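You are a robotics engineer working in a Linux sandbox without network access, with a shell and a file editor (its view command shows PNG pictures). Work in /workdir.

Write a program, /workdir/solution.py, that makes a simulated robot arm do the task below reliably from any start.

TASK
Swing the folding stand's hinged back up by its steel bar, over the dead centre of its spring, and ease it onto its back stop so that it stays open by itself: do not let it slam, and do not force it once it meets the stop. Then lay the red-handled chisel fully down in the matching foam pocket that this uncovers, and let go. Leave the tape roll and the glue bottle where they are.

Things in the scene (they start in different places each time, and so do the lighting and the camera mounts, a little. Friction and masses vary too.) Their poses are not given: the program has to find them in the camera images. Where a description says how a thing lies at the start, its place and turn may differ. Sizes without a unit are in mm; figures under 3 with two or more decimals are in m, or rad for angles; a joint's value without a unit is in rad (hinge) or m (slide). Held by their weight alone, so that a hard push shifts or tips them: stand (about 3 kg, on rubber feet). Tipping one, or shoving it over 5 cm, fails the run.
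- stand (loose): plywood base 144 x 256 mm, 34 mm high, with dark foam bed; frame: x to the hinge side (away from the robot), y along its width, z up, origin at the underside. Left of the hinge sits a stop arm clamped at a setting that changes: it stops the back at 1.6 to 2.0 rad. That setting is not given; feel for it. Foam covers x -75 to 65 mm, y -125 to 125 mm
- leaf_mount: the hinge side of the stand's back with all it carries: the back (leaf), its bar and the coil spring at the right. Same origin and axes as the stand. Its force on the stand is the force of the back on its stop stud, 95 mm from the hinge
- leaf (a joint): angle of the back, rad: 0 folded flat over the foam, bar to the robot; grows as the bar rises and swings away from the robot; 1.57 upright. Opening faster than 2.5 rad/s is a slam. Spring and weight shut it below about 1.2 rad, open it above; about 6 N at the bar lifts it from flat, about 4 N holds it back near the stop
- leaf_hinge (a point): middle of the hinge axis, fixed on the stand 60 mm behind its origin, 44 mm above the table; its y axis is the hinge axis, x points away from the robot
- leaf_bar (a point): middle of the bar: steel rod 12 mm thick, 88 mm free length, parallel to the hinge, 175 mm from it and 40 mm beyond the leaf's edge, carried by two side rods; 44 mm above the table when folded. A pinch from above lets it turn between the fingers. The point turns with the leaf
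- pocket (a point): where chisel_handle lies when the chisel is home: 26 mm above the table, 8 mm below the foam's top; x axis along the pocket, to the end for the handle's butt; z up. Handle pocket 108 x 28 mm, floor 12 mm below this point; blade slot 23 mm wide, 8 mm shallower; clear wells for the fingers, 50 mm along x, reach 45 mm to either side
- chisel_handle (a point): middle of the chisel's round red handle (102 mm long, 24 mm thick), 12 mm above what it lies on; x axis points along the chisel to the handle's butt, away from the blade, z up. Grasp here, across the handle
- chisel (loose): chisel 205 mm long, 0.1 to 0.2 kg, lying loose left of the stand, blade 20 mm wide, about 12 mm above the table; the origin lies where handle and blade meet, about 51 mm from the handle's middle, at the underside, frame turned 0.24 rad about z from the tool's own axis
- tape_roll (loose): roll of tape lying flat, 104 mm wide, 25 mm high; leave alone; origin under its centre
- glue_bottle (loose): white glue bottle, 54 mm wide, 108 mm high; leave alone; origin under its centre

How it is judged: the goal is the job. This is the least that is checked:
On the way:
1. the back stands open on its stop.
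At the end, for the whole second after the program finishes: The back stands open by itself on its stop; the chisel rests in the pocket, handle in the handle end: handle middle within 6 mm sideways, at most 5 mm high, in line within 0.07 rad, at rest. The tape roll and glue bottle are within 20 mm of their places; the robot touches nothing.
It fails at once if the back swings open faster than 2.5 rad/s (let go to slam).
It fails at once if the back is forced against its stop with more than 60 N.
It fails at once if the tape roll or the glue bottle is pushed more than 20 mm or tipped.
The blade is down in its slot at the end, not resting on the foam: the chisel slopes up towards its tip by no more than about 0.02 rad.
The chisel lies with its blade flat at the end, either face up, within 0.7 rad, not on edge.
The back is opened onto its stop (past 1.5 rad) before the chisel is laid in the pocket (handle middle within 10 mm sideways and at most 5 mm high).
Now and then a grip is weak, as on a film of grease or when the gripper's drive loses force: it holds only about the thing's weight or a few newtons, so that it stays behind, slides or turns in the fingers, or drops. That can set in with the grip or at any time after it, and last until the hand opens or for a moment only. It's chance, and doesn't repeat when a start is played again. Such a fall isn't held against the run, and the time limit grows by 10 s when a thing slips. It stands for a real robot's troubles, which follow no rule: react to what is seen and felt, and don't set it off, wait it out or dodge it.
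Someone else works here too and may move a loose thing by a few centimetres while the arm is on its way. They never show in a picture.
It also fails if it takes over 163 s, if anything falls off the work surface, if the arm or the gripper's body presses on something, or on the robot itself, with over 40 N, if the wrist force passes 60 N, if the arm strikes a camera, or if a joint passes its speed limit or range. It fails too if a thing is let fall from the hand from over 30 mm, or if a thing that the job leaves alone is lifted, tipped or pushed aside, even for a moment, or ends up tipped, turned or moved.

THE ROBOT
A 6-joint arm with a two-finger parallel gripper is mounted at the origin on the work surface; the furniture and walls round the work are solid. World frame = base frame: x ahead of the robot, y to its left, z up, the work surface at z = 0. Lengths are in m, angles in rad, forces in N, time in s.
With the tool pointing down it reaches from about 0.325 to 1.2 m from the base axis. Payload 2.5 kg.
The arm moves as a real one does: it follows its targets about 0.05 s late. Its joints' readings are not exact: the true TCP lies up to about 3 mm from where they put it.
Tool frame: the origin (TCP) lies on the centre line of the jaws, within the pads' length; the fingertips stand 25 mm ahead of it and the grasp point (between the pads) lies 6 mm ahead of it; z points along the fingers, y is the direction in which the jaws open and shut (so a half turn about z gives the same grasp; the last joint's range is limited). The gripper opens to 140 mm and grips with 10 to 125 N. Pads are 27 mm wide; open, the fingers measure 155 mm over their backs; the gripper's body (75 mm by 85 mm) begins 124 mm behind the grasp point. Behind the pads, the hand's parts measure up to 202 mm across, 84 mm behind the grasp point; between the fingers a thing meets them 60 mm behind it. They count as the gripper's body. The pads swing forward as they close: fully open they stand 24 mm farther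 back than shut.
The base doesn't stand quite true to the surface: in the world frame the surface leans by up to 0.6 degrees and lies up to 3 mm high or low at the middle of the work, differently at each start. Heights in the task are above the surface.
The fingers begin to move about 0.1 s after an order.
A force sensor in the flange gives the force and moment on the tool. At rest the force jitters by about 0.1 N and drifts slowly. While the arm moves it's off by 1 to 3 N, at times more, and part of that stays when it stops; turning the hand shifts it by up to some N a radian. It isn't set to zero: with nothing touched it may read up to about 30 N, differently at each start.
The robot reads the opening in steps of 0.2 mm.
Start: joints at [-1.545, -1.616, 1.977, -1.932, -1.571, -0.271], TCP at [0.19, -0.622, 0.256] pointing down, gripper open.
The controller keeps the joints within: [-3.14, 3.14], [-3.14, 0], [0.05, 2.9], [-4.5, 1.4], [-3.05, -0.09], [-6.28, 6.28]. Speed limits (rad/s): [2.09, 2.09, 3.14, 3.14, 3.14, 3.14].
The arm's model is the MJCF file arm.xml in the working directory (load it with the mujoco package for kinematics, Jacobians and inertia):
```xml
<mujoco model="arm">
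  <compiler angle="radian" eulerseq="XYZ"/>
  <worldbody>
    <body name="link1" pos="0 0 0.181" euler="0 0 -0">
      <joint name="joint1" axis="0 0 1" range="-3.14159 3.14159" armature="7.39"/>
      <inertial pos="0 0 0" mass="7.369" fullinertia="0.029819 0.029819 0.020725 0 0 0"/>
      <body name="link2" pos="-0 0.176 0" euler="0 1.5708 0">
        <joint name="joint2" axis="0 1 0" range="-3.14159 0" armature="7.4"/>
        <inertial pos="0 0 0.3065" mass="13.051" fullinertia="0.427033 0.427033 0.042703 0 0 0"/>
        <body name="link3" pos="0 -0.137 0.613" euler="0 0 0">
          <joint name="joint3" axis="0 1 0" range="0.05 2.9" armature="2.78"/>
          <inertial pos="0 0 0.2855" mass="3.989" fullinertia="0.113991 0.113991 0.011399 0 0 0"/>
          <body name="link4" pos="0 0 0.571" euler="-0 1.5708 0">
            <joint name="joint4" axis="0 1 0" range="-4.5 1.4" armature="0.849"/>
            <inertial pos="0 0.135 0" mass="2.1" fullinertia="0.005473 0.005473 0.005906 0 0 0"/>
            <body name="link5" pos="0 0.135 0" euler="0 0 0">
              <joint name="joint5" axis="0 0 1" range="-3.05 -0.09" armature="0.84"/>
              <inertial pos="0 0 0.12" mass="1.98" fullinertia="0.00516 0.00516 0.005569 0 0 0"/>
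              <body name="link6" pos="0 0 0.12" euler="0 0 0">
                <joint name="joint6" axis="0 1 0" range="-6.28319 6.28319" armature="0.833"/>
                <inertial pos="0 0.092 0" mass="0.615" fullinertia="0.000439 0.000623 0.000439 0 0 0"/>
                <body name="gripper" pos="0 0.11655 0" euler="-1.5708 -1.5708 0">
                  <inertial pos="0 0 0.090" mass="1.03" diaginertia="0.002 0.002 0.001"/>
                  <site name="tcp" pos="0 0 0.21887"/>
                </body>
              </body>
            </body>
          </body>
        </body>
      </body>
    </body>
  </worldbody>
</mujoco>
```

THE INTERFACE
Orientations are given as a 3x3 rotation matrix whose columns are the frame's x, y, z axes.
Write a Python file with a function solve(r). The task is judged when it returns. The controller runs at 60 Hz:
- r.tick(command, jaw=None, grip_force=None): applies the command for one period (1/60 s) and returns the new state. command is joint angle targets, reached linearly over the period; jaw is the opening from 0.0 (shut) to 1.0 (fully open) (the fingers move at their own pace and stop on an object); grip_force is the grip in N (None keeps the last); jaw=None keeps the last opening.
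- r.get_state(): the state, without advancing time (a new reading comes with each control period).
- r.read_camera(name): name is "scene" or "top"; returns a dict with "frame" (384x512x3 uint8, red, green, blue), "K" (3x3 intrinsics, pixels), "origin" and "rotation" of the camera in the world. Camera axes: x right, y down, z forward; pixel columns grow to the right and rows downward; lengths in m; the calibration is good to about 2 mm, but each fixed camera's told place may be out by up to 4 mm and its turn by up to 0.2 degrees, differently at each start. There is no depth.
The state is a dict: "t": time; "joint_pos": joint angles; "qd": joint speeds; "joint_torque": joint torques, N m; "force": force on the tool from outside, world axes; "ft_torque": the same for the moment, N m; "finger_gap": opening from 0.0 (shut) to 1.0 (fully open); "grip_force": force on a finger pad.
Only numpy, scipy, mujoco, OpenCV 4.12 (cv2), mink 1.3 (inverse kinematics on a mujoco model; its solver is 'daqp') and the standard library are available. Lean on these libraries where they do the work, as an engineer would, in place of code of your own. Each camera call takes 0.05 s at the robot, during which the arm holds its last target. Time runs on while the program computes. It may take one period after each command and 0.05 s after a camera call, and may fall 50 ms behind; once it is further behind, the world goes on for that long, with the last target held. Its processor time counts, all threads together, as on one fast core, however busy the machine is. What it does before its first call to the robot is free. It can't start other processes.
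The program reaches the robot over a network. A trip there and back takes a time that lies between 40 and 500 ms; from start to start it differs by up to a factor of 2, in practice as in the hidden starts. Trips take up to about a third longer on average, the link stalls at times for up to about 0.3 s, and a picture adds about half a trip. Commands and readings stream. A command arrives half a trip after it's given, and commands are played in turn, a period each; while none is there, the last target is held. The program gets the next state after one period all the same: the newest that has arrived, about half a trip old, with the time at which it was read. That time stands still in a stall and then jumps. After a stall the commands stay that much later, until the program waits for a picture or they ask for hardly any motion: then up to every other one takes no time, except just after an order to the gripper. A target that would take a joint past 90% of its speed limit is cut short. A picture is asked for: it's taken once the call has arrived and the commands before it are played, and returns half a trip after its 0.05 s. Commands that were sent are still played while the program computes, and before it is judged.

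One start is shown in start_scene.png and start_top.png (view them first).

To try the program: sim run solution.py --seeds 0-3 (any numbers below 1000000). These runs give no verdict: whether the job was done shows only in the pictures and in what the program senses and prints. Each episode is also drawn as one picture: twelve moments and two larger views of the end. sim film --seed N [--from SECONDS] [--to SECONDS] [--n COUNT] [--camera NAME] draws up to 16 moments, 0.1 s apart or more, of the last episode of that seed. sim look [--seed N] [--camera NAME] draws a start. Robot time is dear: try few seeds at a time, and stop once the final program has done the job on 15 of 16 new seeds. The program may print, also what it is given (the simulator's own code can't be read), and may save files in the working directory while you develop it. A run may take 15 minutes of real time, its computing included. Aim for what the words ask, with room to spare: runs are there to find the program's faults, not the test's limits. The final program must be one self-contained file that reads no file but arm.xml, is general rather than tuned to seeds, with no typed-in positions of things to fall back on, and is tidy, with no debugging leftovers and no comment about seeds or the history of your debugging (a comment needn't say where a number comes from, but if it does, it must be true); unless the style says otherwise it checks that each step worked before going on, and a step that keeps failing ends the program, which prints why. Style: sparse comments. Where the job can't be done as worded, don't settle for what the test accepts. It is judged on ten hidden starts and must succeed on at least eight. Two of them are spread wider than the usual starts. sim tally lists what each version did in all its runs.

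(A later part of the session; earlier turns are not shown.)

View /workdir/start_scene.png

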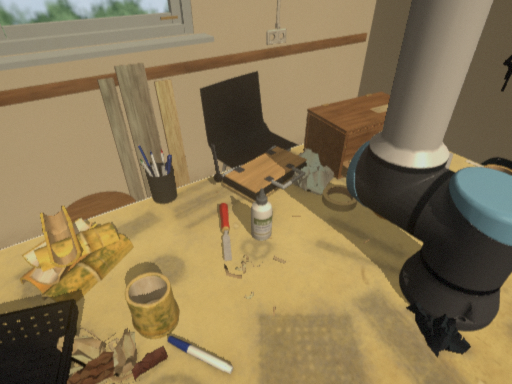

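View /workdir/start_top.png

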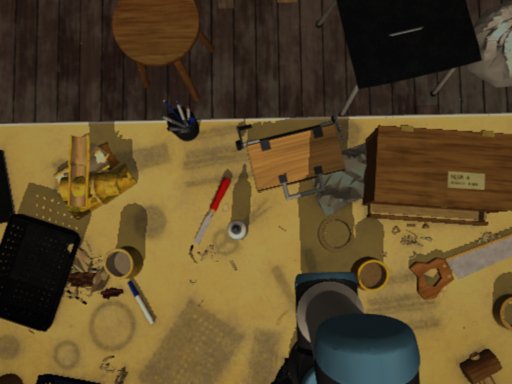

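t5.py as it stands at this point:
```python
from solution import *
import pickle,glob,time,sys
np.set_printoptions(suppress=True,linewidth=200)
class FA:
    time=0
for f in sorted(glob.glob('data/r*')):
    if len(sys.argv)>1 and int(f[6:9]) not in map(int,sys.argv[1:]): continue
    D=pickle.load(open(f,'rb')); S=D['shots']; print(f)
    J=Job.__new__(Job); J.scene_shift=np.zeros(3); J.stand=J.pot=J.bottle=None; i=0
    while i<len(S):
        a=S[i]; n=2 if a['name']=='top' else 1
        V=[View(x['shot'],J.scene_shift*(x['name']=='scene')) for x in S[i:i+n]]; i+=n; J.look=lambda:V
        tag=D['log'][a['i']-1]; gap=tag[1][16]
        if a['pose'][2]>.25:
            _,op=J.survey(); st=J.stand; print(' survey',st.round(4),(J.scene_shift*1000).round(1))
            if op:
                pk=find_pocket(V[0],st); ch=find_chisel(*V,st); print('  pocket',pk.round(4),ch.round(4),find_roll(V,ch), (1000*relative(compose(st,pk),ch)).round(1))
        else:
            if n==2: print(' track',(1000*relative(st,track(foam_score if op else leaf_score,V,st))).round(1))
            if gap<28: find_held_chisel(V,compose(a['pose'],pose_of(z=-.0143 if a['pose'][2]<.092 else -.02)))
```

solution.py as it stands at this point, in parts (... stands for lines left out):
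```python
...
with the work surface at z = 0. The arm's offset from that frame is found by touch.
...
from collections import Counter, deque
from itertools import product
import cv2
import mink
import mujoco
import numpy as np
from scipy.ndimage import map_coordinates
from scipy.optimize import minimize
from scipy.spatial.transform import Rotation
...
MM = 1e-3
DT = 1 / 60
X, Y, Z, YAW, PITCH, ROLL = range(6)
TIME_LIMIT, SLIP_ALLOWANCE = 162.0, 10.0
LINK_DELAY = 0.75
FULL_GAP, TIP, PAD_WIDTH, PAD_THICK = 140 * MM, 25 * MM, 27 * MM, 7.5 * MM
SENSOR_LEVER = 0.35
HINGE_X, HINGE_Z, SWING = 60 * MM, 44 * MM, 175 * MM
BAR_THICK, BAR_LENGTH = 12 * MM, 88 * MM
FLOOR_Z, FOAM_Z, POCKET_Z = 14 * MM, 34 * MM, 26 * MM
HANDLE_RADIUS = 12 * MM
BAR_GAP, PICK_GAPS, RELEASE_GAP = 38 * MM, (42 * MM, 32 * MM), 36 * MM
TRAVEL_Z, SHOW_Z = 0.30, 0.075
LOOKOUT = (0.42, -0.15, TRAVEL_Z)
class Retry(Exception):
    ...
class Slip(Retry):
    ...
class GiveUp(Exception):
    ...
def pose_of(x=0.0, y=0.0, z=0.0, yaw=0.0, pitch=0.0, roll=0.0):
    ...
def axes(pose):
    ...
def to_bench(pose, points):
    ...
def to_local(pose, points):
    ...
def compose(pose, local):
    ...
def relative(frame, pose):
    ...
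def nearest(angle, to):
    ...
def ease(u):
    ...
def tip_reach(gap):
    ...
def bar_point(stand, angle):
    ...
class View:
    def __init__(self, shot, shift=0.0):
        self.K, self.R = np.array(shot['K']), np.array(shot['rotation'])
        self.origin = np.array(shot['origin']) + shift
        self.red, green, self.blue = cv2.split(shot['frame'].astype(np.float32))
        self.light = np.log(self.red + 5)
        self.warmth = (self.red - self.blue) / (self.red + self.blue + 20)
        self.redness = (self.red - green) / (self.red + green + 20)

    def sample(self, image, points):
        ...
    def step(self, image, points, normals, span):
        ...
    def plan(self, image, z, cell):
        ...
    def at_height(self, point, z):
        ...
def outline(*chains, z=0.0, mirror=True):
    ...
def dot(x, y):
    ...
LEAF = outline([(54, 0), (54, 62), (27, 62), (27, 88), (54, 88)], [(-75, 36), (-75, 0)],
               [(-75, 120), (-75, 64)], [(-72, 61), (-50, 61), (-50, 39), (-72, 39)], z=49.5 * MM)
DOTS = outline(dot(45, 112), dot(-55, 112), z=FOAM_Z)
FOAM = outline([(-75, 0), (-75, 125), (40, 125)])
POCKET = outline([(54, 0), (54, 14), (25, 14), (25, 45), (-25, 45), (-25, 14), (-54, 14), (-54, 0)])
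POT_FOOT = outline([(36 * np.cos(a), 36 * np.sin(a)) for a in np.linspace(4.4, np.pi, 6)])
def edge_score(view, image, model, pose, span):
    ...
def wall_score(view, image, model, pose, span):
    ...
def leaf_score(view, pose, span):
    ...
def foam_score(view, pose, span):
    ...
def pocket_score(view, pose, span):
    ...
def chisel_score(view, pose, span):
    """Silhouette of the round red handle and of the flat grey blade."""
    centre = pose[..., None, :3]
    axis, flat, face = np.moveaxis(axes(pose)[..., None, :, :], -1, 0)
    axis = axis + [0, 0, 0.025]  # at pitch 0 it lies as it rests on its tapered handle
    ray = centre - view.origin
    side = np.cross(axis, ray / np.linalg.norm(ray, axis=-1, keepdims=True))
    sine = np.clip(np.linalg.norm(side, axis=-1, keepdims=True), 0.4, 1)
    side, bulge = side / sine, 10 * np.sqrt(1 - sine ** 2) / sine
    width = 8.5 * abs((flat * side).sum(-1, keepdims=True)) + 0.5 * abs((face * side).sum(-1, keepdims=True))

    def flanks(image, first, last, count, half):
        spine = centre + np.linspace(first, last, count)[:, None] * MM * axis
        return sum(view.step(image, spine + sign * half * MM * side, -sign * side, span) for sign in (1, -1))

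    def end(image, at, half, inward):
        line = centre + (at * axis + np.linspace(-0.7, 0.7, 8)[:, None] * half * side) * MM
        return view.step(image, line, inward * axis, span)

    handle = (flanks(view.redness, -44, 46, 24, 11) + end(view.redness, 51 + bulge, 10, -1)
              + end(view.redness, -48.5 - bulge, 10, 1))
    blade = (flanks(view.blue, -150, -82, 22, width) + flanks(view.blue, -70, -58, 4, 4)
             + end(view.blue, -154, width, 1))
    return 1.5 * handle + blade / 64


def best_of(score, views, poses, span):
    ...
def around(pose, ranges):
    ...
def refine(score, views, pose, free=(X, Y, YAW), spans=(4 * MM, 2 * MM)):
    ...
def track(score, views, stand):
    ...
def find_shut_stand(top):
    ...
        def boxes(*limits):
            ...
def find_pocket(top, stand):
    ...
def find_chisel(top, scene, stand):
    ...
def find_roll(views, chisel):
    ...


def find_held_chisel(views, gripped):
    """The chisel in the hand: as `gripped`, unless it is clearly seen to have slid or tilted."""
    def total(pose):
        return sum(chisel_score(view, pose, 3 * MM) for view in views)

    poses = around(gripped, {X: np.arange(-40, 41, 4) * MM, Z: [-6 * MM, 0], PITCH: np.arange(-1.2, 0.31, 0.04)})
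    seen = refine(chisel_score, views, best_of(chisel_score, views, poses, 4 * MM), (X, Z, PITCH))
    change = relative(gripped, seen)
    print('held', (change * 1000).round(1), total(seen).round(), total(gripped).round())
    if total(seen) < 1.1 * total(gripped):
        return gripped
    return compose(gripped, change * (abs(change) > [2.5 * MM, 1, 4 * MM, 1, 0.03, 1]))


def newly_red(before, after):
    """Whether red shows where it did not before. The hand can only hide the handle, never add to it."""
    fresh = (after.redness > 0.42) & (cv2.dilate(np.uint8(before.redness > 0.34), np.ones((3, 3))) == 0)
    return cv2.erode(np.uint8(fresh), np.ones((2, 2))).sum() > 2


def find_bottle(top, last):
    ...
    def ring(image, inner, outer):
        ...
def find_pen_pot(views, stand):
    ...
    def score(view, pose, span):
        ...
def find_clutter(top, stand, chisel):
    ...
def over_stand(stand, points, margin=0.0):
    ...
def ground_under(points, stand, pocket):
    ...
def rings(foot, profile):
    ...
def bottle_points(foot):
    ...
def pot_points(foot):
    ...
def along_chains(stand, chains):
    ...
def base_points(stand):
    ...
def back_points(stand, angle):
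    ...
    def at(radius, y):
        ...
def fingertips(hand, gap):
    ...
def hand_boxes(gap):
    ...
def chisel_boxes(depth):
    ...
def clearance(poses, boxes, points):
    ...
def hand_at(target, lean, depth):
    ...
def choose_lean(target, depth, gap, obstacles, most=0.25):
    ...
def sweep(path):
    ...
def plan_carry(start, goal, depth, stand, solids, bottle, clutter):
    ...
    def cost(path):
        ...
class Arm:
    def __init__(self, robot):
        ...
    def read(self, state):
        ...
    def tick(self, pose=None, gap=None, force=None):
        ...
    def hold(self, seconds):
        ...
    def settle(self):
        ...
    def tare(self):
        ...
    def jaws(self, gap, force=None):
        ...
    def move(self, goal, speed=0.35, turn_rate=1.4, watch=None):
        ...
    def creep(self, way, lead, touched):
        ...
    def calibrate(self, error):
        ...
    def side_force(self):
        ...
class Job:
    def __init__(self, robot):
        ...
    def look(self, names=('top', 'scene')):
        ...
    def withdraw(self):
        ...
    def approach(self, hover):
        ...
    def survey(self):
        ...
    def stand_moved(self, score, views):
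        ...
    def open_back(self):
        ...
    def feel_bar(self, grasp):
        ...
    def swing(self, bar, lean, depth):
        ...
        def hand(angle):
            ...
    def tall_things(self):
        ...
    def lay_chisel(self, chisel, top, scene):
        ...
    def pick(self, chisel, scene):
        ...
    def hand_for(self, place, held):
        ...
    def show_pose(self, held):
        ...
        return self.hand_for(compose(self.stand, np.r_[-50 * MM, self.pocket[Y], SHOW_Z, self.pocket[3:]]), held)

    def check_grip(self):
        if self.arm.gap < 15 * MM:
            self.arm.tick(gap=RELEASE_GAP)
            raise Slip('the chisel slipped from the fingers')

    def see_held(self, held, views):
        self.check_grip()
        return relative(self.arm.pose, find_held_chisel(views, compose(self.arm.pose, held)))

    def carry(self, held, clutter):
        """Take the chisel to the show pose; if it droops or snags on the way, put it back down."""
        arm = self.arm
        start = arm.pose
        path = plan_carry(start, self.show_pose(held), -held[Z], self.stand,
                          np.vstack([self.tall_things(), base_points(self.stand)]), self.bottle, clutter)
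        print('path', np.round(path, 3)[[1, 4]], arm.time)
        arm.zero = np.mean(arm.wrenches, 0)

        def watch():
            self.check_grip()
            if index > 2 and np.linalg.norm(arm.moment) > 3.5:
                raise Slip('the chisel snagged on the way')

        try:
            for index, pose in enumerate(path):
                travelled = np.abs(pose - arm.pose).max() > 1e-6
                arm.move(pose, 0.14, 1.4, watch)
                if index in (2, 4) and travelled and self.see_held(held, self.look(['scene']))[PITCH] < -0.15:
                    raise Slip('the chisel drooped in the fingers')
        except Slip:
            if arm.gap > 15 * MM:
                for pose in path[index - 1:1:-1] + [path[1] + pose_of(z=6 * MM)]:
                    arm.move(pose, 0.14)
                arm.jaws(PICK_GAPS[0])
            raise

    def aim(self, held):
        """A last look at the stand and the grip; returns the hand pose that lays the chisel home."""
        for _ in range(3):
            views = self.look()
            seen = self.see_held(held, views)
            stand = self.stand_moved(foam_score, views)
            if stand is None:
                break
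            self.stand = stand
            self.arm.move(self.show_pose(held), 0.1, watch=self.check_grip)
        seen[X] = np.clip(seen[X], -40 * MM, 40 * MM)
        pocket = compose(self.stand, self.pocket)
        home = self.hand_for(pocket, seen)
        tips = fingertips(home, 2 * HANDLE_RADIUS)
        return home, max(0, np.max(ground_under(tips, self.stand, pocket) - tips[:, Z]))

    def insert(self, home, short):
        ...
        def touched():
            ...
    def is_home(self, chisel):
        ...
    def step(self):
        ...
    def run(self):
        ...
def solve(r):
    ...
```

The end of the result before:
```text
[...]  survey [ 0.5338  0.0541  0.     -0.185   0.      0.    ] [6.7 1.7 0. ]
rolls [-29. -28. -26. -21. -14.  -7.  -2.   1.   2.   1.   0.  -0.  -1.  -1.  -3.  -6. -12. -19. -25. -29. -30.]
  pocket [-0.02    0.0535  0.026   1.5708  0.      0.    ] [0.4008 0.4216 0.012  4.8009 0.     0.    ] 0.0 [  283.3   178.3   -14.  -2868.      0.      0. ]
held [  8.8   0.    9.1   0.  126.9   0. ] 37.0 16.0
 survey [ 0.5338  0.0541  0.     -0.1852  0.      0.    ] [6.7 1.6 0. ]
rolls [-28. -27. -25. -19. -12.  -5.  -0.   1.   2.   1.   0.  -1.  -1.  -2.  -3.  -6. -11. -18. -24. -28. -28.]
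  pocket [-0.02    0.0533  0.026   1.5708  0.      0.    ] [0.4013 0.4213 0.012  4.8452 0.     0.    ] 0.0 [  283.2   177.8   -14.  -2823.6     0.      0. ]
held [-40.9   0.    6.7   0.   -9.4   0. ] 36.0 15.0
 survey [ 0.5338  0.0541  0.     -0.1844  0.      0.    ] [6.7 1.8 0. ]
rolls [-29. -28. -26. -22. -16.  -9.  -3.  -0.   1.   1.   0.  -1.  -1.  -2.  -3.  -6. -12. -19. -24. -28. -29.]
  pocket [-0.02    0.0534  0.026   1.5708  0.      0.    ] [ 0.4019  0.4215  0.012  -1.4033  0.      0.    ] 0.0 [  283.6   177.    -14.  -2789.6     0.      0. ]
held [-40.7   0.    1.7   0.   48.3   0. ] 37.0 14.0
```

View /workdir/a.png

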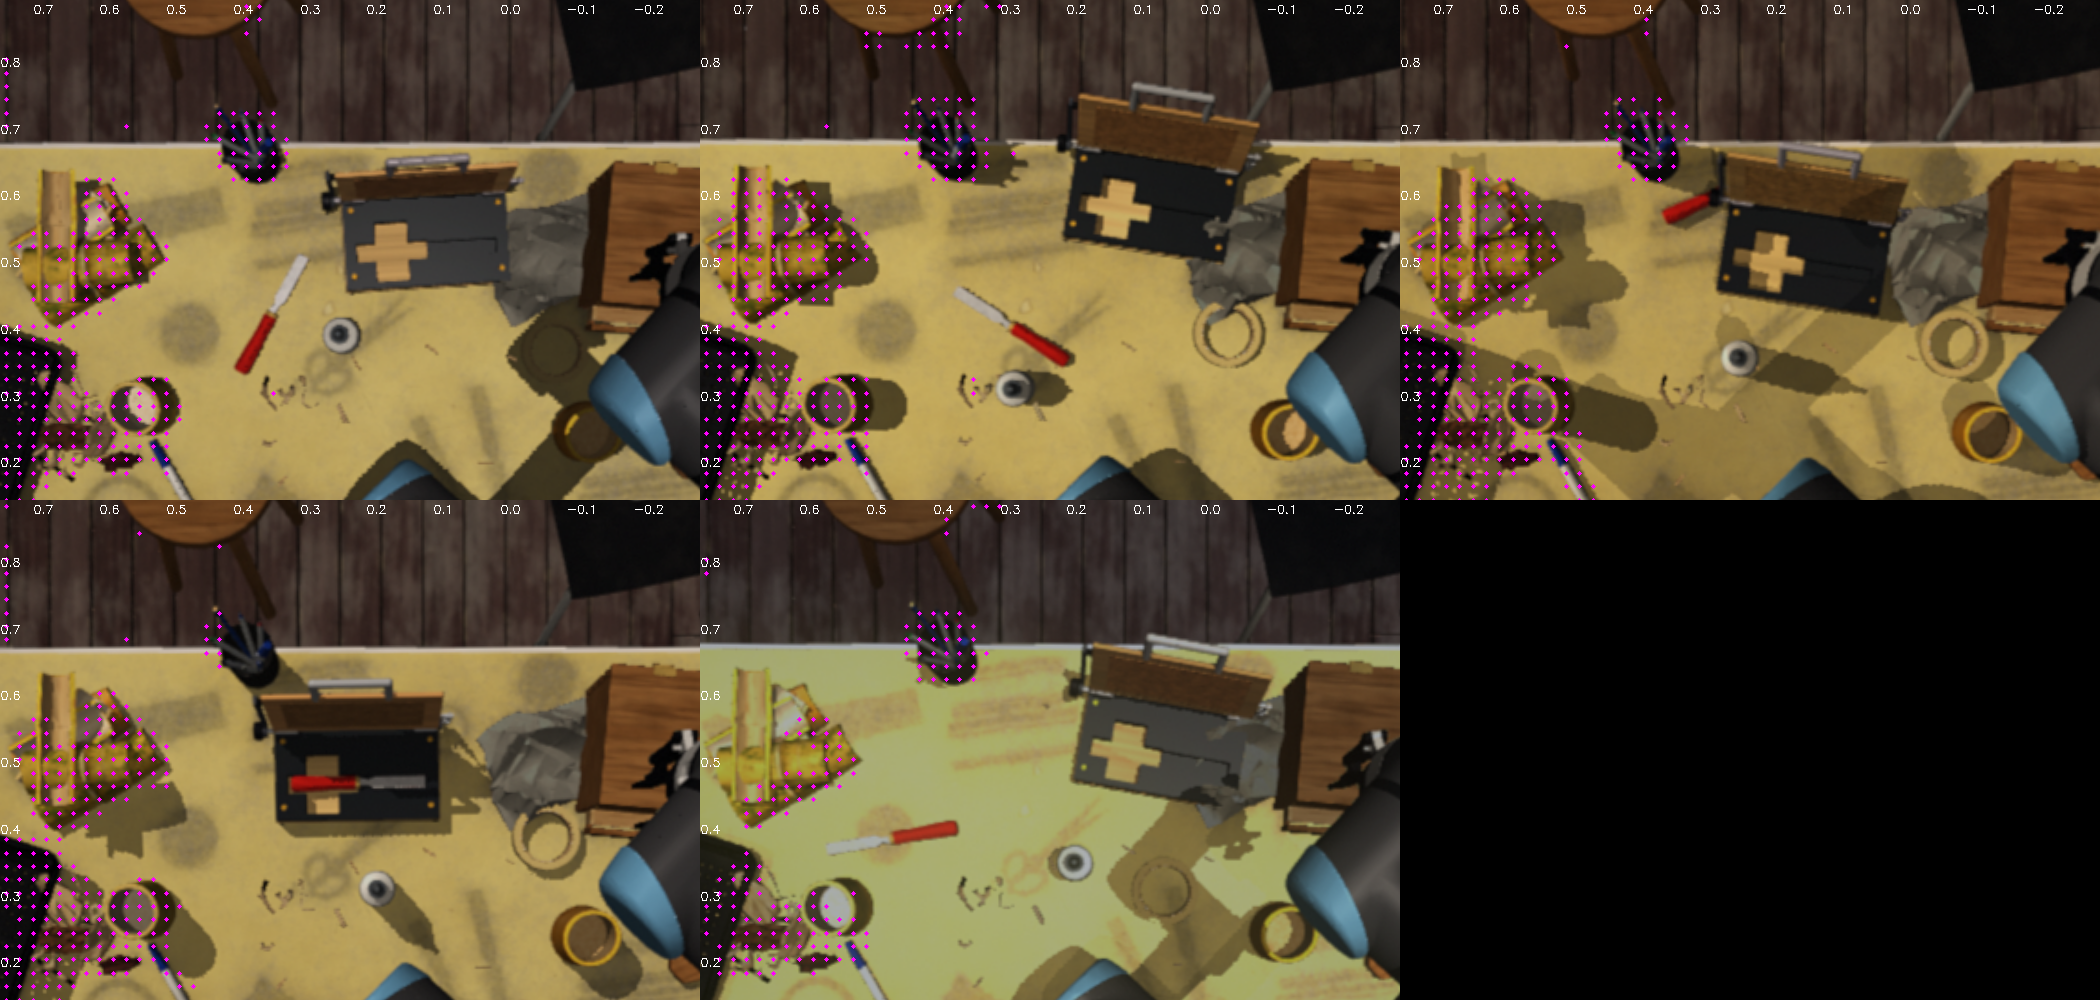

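```bash
cd /workdir; cat > t9.py <<'E'
from solution import *
import pickle,glob,sys
out=[]
for n in sys.argv[1:]:
    D=pickle.load(open(glob.glob(f'data/r{int(n):03d}*')[0],'rb'))
    for s in D['shots']:
        if s['name']!='scene' or D['log'][s['i']-1][1][16]>28: continue
        v=View(s['shot'],s['shift']); g=compose(s['pose'],pose_of(z=-.0143))
        def px(P):
            p=(P-v.origin)@v.R@v.K.T; return p[:,:2]/p[:,2:]
        u0,v0=(px(to_bench(g,[[-.05,0,0]]))[0]-[60,45]).astype(int)
        im=cv2.resize(s['shot']['frame'][v0:v0+90,u0:u0+120,::-1],None,fx=4,fy=4,interpolation=cv2.INTER_CUBIC).copy()
        for p in px(to_bench(g,[[x,0,.025*x] for x in (.051,0,-.0485,-.154)])): cv2.circle(im,tuple(((p-[u0,v0]+.5)*4).astype(int)),3,(0,255,0),-1)
        cv2.putText(im,f"{n} {D['log'][s['i']-1][1][0]:.0f}",(3,15),0,.5,(255,255,255)); out.append(im)
while len(out)%4: out.append(im*0)
cv2.imwrite('a.png',np.vstack([np.hstack(out[k:k+4]) for k in range(0,len(out),4)]))
E
python t9.py 3 4 6 7
```

View /workdir/a.png

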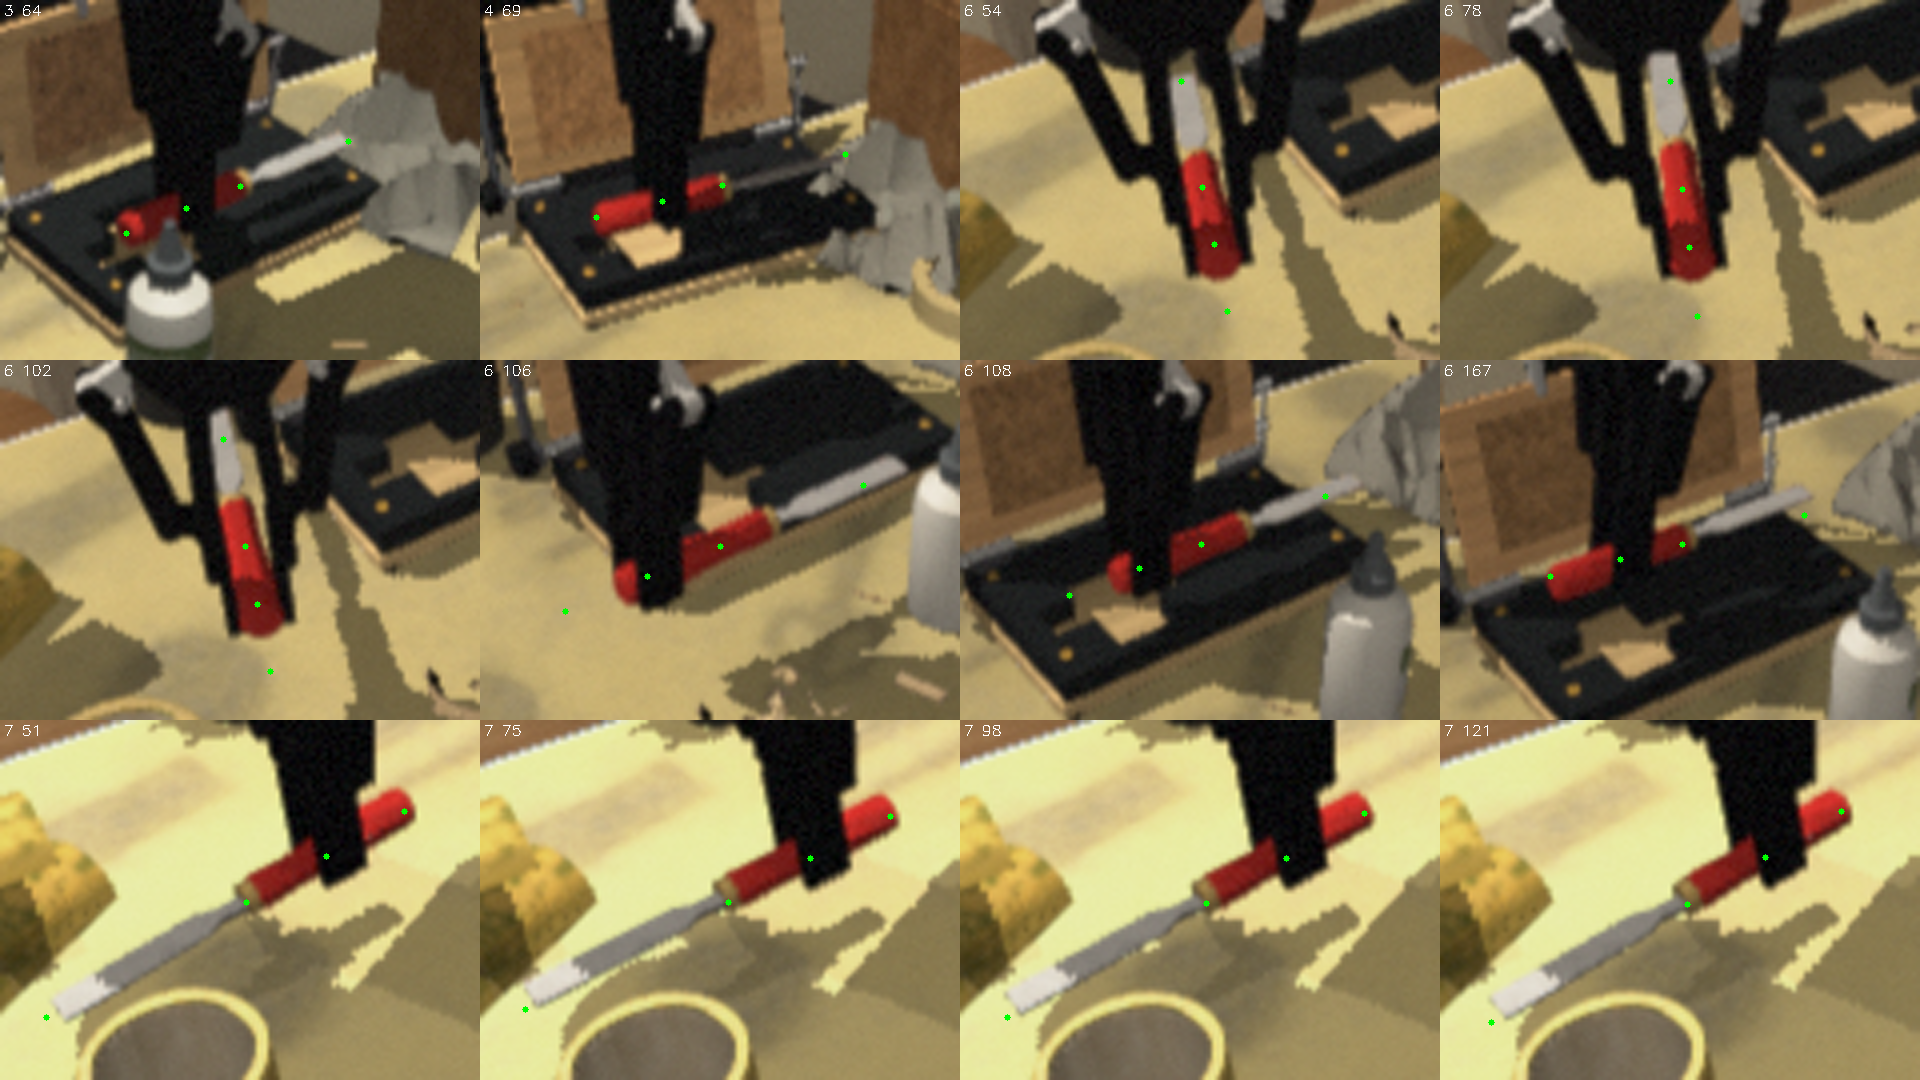

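```bash
cd /workdir; python - <<'E'
s=open('solution.py').read()
def rep(a,b):
    global s
    assert s.count(a)==1,(a,s.count(a)); s=s.replace(a,b)
rep("        self.warmth = (","        self.steel = self.blue - 0.6 * self.red\n        self.warmth = (")
rep("flanks(view.blue, -150","flanks(view.steel, -150"); rep("flanks(view.blue, -70","flanks(view.steel, -70"); rep("end(view.blue,","end(view.steel,")
rep("blade / 64","blade / 45"); rep("width = 8.5 *","width = 8.8 *")
rep("def newly_red",'''def droops(view, gripped):
    """Whether the view fits a chisel that hangs by its handle clearly better than a level one."""
    def best(pitches):
        near = np.array([-3, 0, 3]) * MM
        poses = around(gripped, {X: np.arange(-12, 13, 4) * MM, Y: near, Z: near, PITCH: pitches})
        return chisel_score(view, poses, 4 * MM).max()

    print('droop', best(np.arange(-0.7, -0.19, 0.03)), best(np.arange(-0.12, 0.13, 0.03)))
    return best(np.arange(-0.7, -0.19, 0.03)) > 1.15 * best(np.arange(-0.12, 0.13, 0.03)) + 5


def newly_red''')
rep("PITCH: np.arange(-1.2, 0.31, 0.04)}","PITCH: np.arange(-0.6, 0.31, 0.03)}")
rep("        arm.zero = np.mean(arm.wrenches, 0)\n\n        def watch","\n        def watch")
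rep("self.see_held(held, self.look(['scene']))[PITCH] < -0.15:","droops(*self.look(['scene']), compose(arm.pose, held)):")
rep('''    def see_held(self, held, views):
        self.check_grip()
        return relative(self.arm.pose, find_held_chisel(views, compose(self.arm.pose, held)))

''','')
rep("            seen = self.see_held(held, views)\n","            self.check_grip()\n            seen = relative(self.arm.pose, find_held_chisel(views, compose(self.arm.pose, held)))\n")
rep("        seen[X] = np.clip(seen[X], -40 * MM, 40 * MM)\n","")
rep('''        start = arm.pose
        path = plan_carry(start,''','''        path = plan_carry(arm.pose,''')
open('solution.py','w').write(s)
E
sed -i 's/if gap<28: find_held_chisel(V,/if gap<28: (find_held_chisel if n==2 else lambda V,g:print(droops(V[0],g)))(V,/' t5.py; python -W error t5.py 2>&1 | grep -v -e '^scores' -e track -e survey
cat > t10.py <<'E'
from solution import *
import pickle,glob,time
np.set_printoptions(suppress=True,linewidth=200)
D=pickle.load(open(glob.glob('data/r005*')[0],'rb')); S=D['shots']; top,sc=View(S[8]['shot']),View(S[9]['shot'],S[10]['shift']); st=S[10]['stand']; b=S[10]['bottle']
ch=find_chisel(top,sc,st); ch[YAW]=nearest(ch[YAW],-np.pi/2); pot=find_pen_pot([top,sc],st)
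ob=np.vstack([bottle_points(b),pot_points(pot),back_points(st,1.85),base_points(st)])
for g in PICK_GAPS: print(choose_lean(ch,.014,g,ob))
h=hand_at(ch,choose_lean(ch,.014,.042,ob)[0],.014); t=time.time()
path=plan_carry(h,hand_at(compose(st,pose_of(-.05,.053,SHOW_Z,np.pi/2)),0,.014),.014,st,ob,b,find_clutter(top,st,ch)); print(np.round(path,3),time.time()-t)
print((clearance(sweep(path),np.vstack([hand_boxes(.024),chisel_boxes(.014)]),ob)*1000).round())
E
python t10.py
```

```text
Exception ignored in: <_io.FileIO name='data/r003_9553.pkl' mode='rb' closefd=True>
Traceback (most recent call last):
  File "/workdir/t5.py", line 8, in <module>
    D=pickle.load(open(f,'rb')); S=D['shots']; print(f)
ResourceWarning: unclosed file <_io.BufferedReader name='data/r003_9553.pkl'>
Exception ignored in: <_io.FileIO name='data/r004_5366.pkl' mode='rb' closefd=True>
Traceback (most recent call last):
  File "/workdir/t5.py", line 8, in <module>
    D=pickle.load(open(f,'rb')); S=D['shots']; print(f)
ResourceWarning: unclosed file <_io.BufferedReader name='data/r004_5366.pkl'>
Exception ignored in: <_io.FileIO name='data/r005_1164.pkl' mode='rb' closefd=True>
Traceback (most recent call last):
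  File "/workdir/t5.py", line 8, in <module>
    D=pickle.load(open(f,'rb')); S=D['shots']; print(f)
ResourceWarning: unclosed file <_io.BufferedReader name='data/r005_1164.pkl'>
Exception ignored in: <_io.FileIO name='data/r006_5584.pkl' mode='rb' closefd=True>
Traceback (most recent call last):
  File "/workdir/t5.py", line 8, in <module>
    D=pickle.load(open(f,'rb')); S=D['shots']; print(f)
ResourceWarning: unclosed file <_io.BufferedReader name='data/r006_5584.pkl'>
Exception ignored in: <_io.FileIO name='data/r007_8839.pkl' mode='rb' closefd=True>
Traceback (most recent call last):
  File "/workdir/t5.py", line 8, in <module>
    D=pickle.load(open(f,'rb')); S=D['shots']; print(f)
ResourceWarning: unclosed file <_io.BufferedReader name='data/r007_8839.pkl'>
data/r003_9553.pkl
pot [0.672 0.37  0.    0.    0.    0.   ] [np.float32(2.2938144), np.float32(1.1507818)]
rolls [-91. -86. -74. -55. -34. -16.  -6.  -1.  -0.   0.   0.  -1.  -4. -12. -28. -49. -69. -84. -90. -92. -92.]
  pocket [-0.0198  0.0529  0.026   1.5708  0.      0.    ] [0.385  0.3715 0.012  2.6421 0.     0.    ] 0.0 [ 218.4  127.   -14.  1012.2    0.     0. ]
held [-1.9 -0.   0.2  0.  -0.2 -0. ] 111.0 108.0
data/r004_5366.pkl
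pot [0.676 0.374 0.    0.    0.    0.   ] [np.float32(2.3159127), np.float32(0.7043879)]
rolls [-45. -50. -57. -61. -59. -52. -41. -29. -16.  -5.   0.   0.  -4. -10. -18. -27. -37. -44. -47. -46. -44.]
  pocket [-0.02    0.052   0.026   1.5708  0.      0.    ] [0.3849 0.243  0.012  4.1441 0.     0.    ] 0.0 [  82.8  223.   -14.  2735.4    0.     0. ]
held [  0.   -0.    1.3   0.  -13.8  -0. ] 45.0 44.0
data/r005_1164.pkl
pot [0.675 0.371 0.    0.    0.    0.   ] [np.float32(2.125917), np.float32(0.9884691)]
rolls [ 1.  2.  2.  2.  1.  1.  0.  0.  0.  0.  0. -1. -2. -3. -5. -7. -6. -4. -3. -2. -0.]
  pocket [-0.02    0.0527  0.026   1.5708  0.      0.    ] [0.5997 0.311  0.012  2.0015 0.     0.    ] 0.0 [126.6 -71.4 -14.  581.    0.    0. ]
data/r006_5584.pkl
pot [0.666 0.371 0.    0.    0.    0.   ] [np.float32(2.0891092), np.float32(1.1050932)]
rolls [-62. -59. -52. -43. -32. -20. -10.  -4.  -1.  -0.   0.  -0.  -2.  -5. -11. -22. -35. -48. -57. -61. -62.]
  pocket [-0.0204  0.0526  0.026   1.5708  0.      0.    ] [0.3997 0.3905 0.012  2.8935 0.     0.    ] 0.0 [ 125.    73.2  -14.  1307.6    0.     0. ]
droop 56.54178 79.00656
False
rolls [-73. -68. -59. -47. -32. -18.  -7.  -2.  -0.   0.   0.  -1.  -3.  -8. -19. -34. -52. -65. -72. -74. -75.]
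  pocket [-0.0203  0.0525  0.026   1.5708  0.      0.    ] [0.398  0.4303 0.012  2.8418 0.     0.    ] 0.0 [ 164.8   74.4  -14.  1256.     0.     0. ]
droop 28.67765 71.227234
False
rolls [-73. -68. -60. -48. -35. -20.  -9.  -3.  -0.   0.   0.  -1.  -3.  -8. -17. -31. -48. -62. -70. -73. -74.]
  pocket [-0.0204  0.0526  0.026   1.5708  0.      0.    ] [0.3975 0.4306 0.012  2.8939 0.     0.    ] 0.0 [ 165.1   74.9  -14.  1307.8    0.     0. ]
droop 23.828247 65.36993
False
droop 14.830668 53.896732
False
held [-32.4  -0.    1.9   0.   10.5   0. ] 115.0 41.0
rolls [-15. -16. -15. -13. -11.  -8.  -6.  -5.  -4.  -2.   0.   1.   1.  -2.  -7. -13. -12. -11. -10. -11. -13.]
  pocket [-0.0199  0.0525  0.026   1.5708  0.      0.    ] [0.4773 0.2648 0.0284 1.5862 0.0017 0.    ] 0.0 [-1.8 -2.   2.4  0.1  1.7  0. ]
rolls [-16. -17. -16. -14. -12.  -9.  -7.  -5.  -3.  -2.   0.   1.   2.  -1.  -7. -13. -12. -11. -11. -12. -14.]
  pocket [-0.02    0.0525  0.026   1.5708  0.      0.    ] [0.4772 0.2649 0.0275 1.5855 0.0082 0.    ] 0.0 [-1.8 -2.   1.5 -0.5  8.2  0. ]
droop 11.4348755 71.555145
False
data/r007_8839.pkl
pot [0.67  0.377 0.    0.    0.    0.   ] [np.float32(1.3947238), np.float32(0.7588088)]
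rolls [-40. -40. -39. -34. -26. -16.  -8.  -2.  -0.   0.   0.  -0.  -1.  -1.  -3.  -8. -17. -26. -35. -39. -41.]
  pocket [-0.0201  0.0534  0.026   1.5708  0.      0.    ] [0.4006 0.4241 0.012  4.8522 0.     0.    ] 0.0 [  285.9   178.8   -14.  -2817.4     0.      0. ]
droop 19.330572 78.7853
False
rolls [-41. -41. -40. -35. -27. -17.  -8.  -3.  -1.  -0.   0.   0.   0.  -0.  -2.  -8. -16. -26. -34. -39. -41.]
  pocket [-0.02    0.0535  0.026   1.5708  0.      0.    ] [0.4007 0.4216 0.012  4.8011 0.     0.    ] 0.0 [  283.2   178.4   -14.  -2867.9     0.      0. ]
droop 16.05599 73.89209
False
rolls [-40. -39. -37. -32. -24. -14.  -6.  -1.   0.   1.   0.  -0.  -1.  -1.  -3.  -8. -16. -25. -34. -39. -40.]
  pocket [-0.02    0.0533  0.026   1.5708  0.      0.    ] [0.4013 0.4214 0.012  4.8451 0.     0.    ] 0.0 [  283.2   177.8   -14.  -2823.7     0.      0. ]
droop 18.371067 77.43269
False
rolls [-41. -41. -39. -35. -27. -17.  -8.  -3.  -1.   0.   0.  -0.  -0.  -1.  -3.  -7. -16. -26. -34. -39. -40.]
  pocket [-0.02    0.0534  0.026   1.5708  0.      0.    ] [ 0.4019  0.4214  0.012  -1.4035  0.      0.    ] 0.0 [  283.5   177.    -14.  -2789.8     0.      0. ]
droop 17.758526 79.69057
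False
pot [0.674 0.371 0.    0.    0.    0.   ] [np.float32(2.1582243), np.float32(1.0990334)]
(np.float64(-0.09999999999999998), np.float32(0.0034467578))
(np.float64(-0.09999999999999998), np.float32(0.0034467578))
[[ 0.598  0.31   0.031 -4.282  0.    -0.1  ]
 [ 0.487  0.377  0.031 -4.282  0.    -0.1  ]
 [ 0.487  0.377  0.089 -4.282  0.    -0.1  ]
 [ 0.487  0.377  0.089 -4.282  0.    -0.1  ]
 [ 0.487  0.377  0.089 -4.863  0.     0.   ]
 [ 0.48   0.201  0.089 -4.863  0.     0.   ]
 [ 0.48   0.201  0.089 -4.863  0.     0.   ]] 0.2720010280609131
[ 4. 11. 11. 13. 13. 14. 14. -1. 18. 37. 37. 38. 38. 38. 38. 38. 31. 29. 29. 29. 29. 29. 29. 31. 31.]
```

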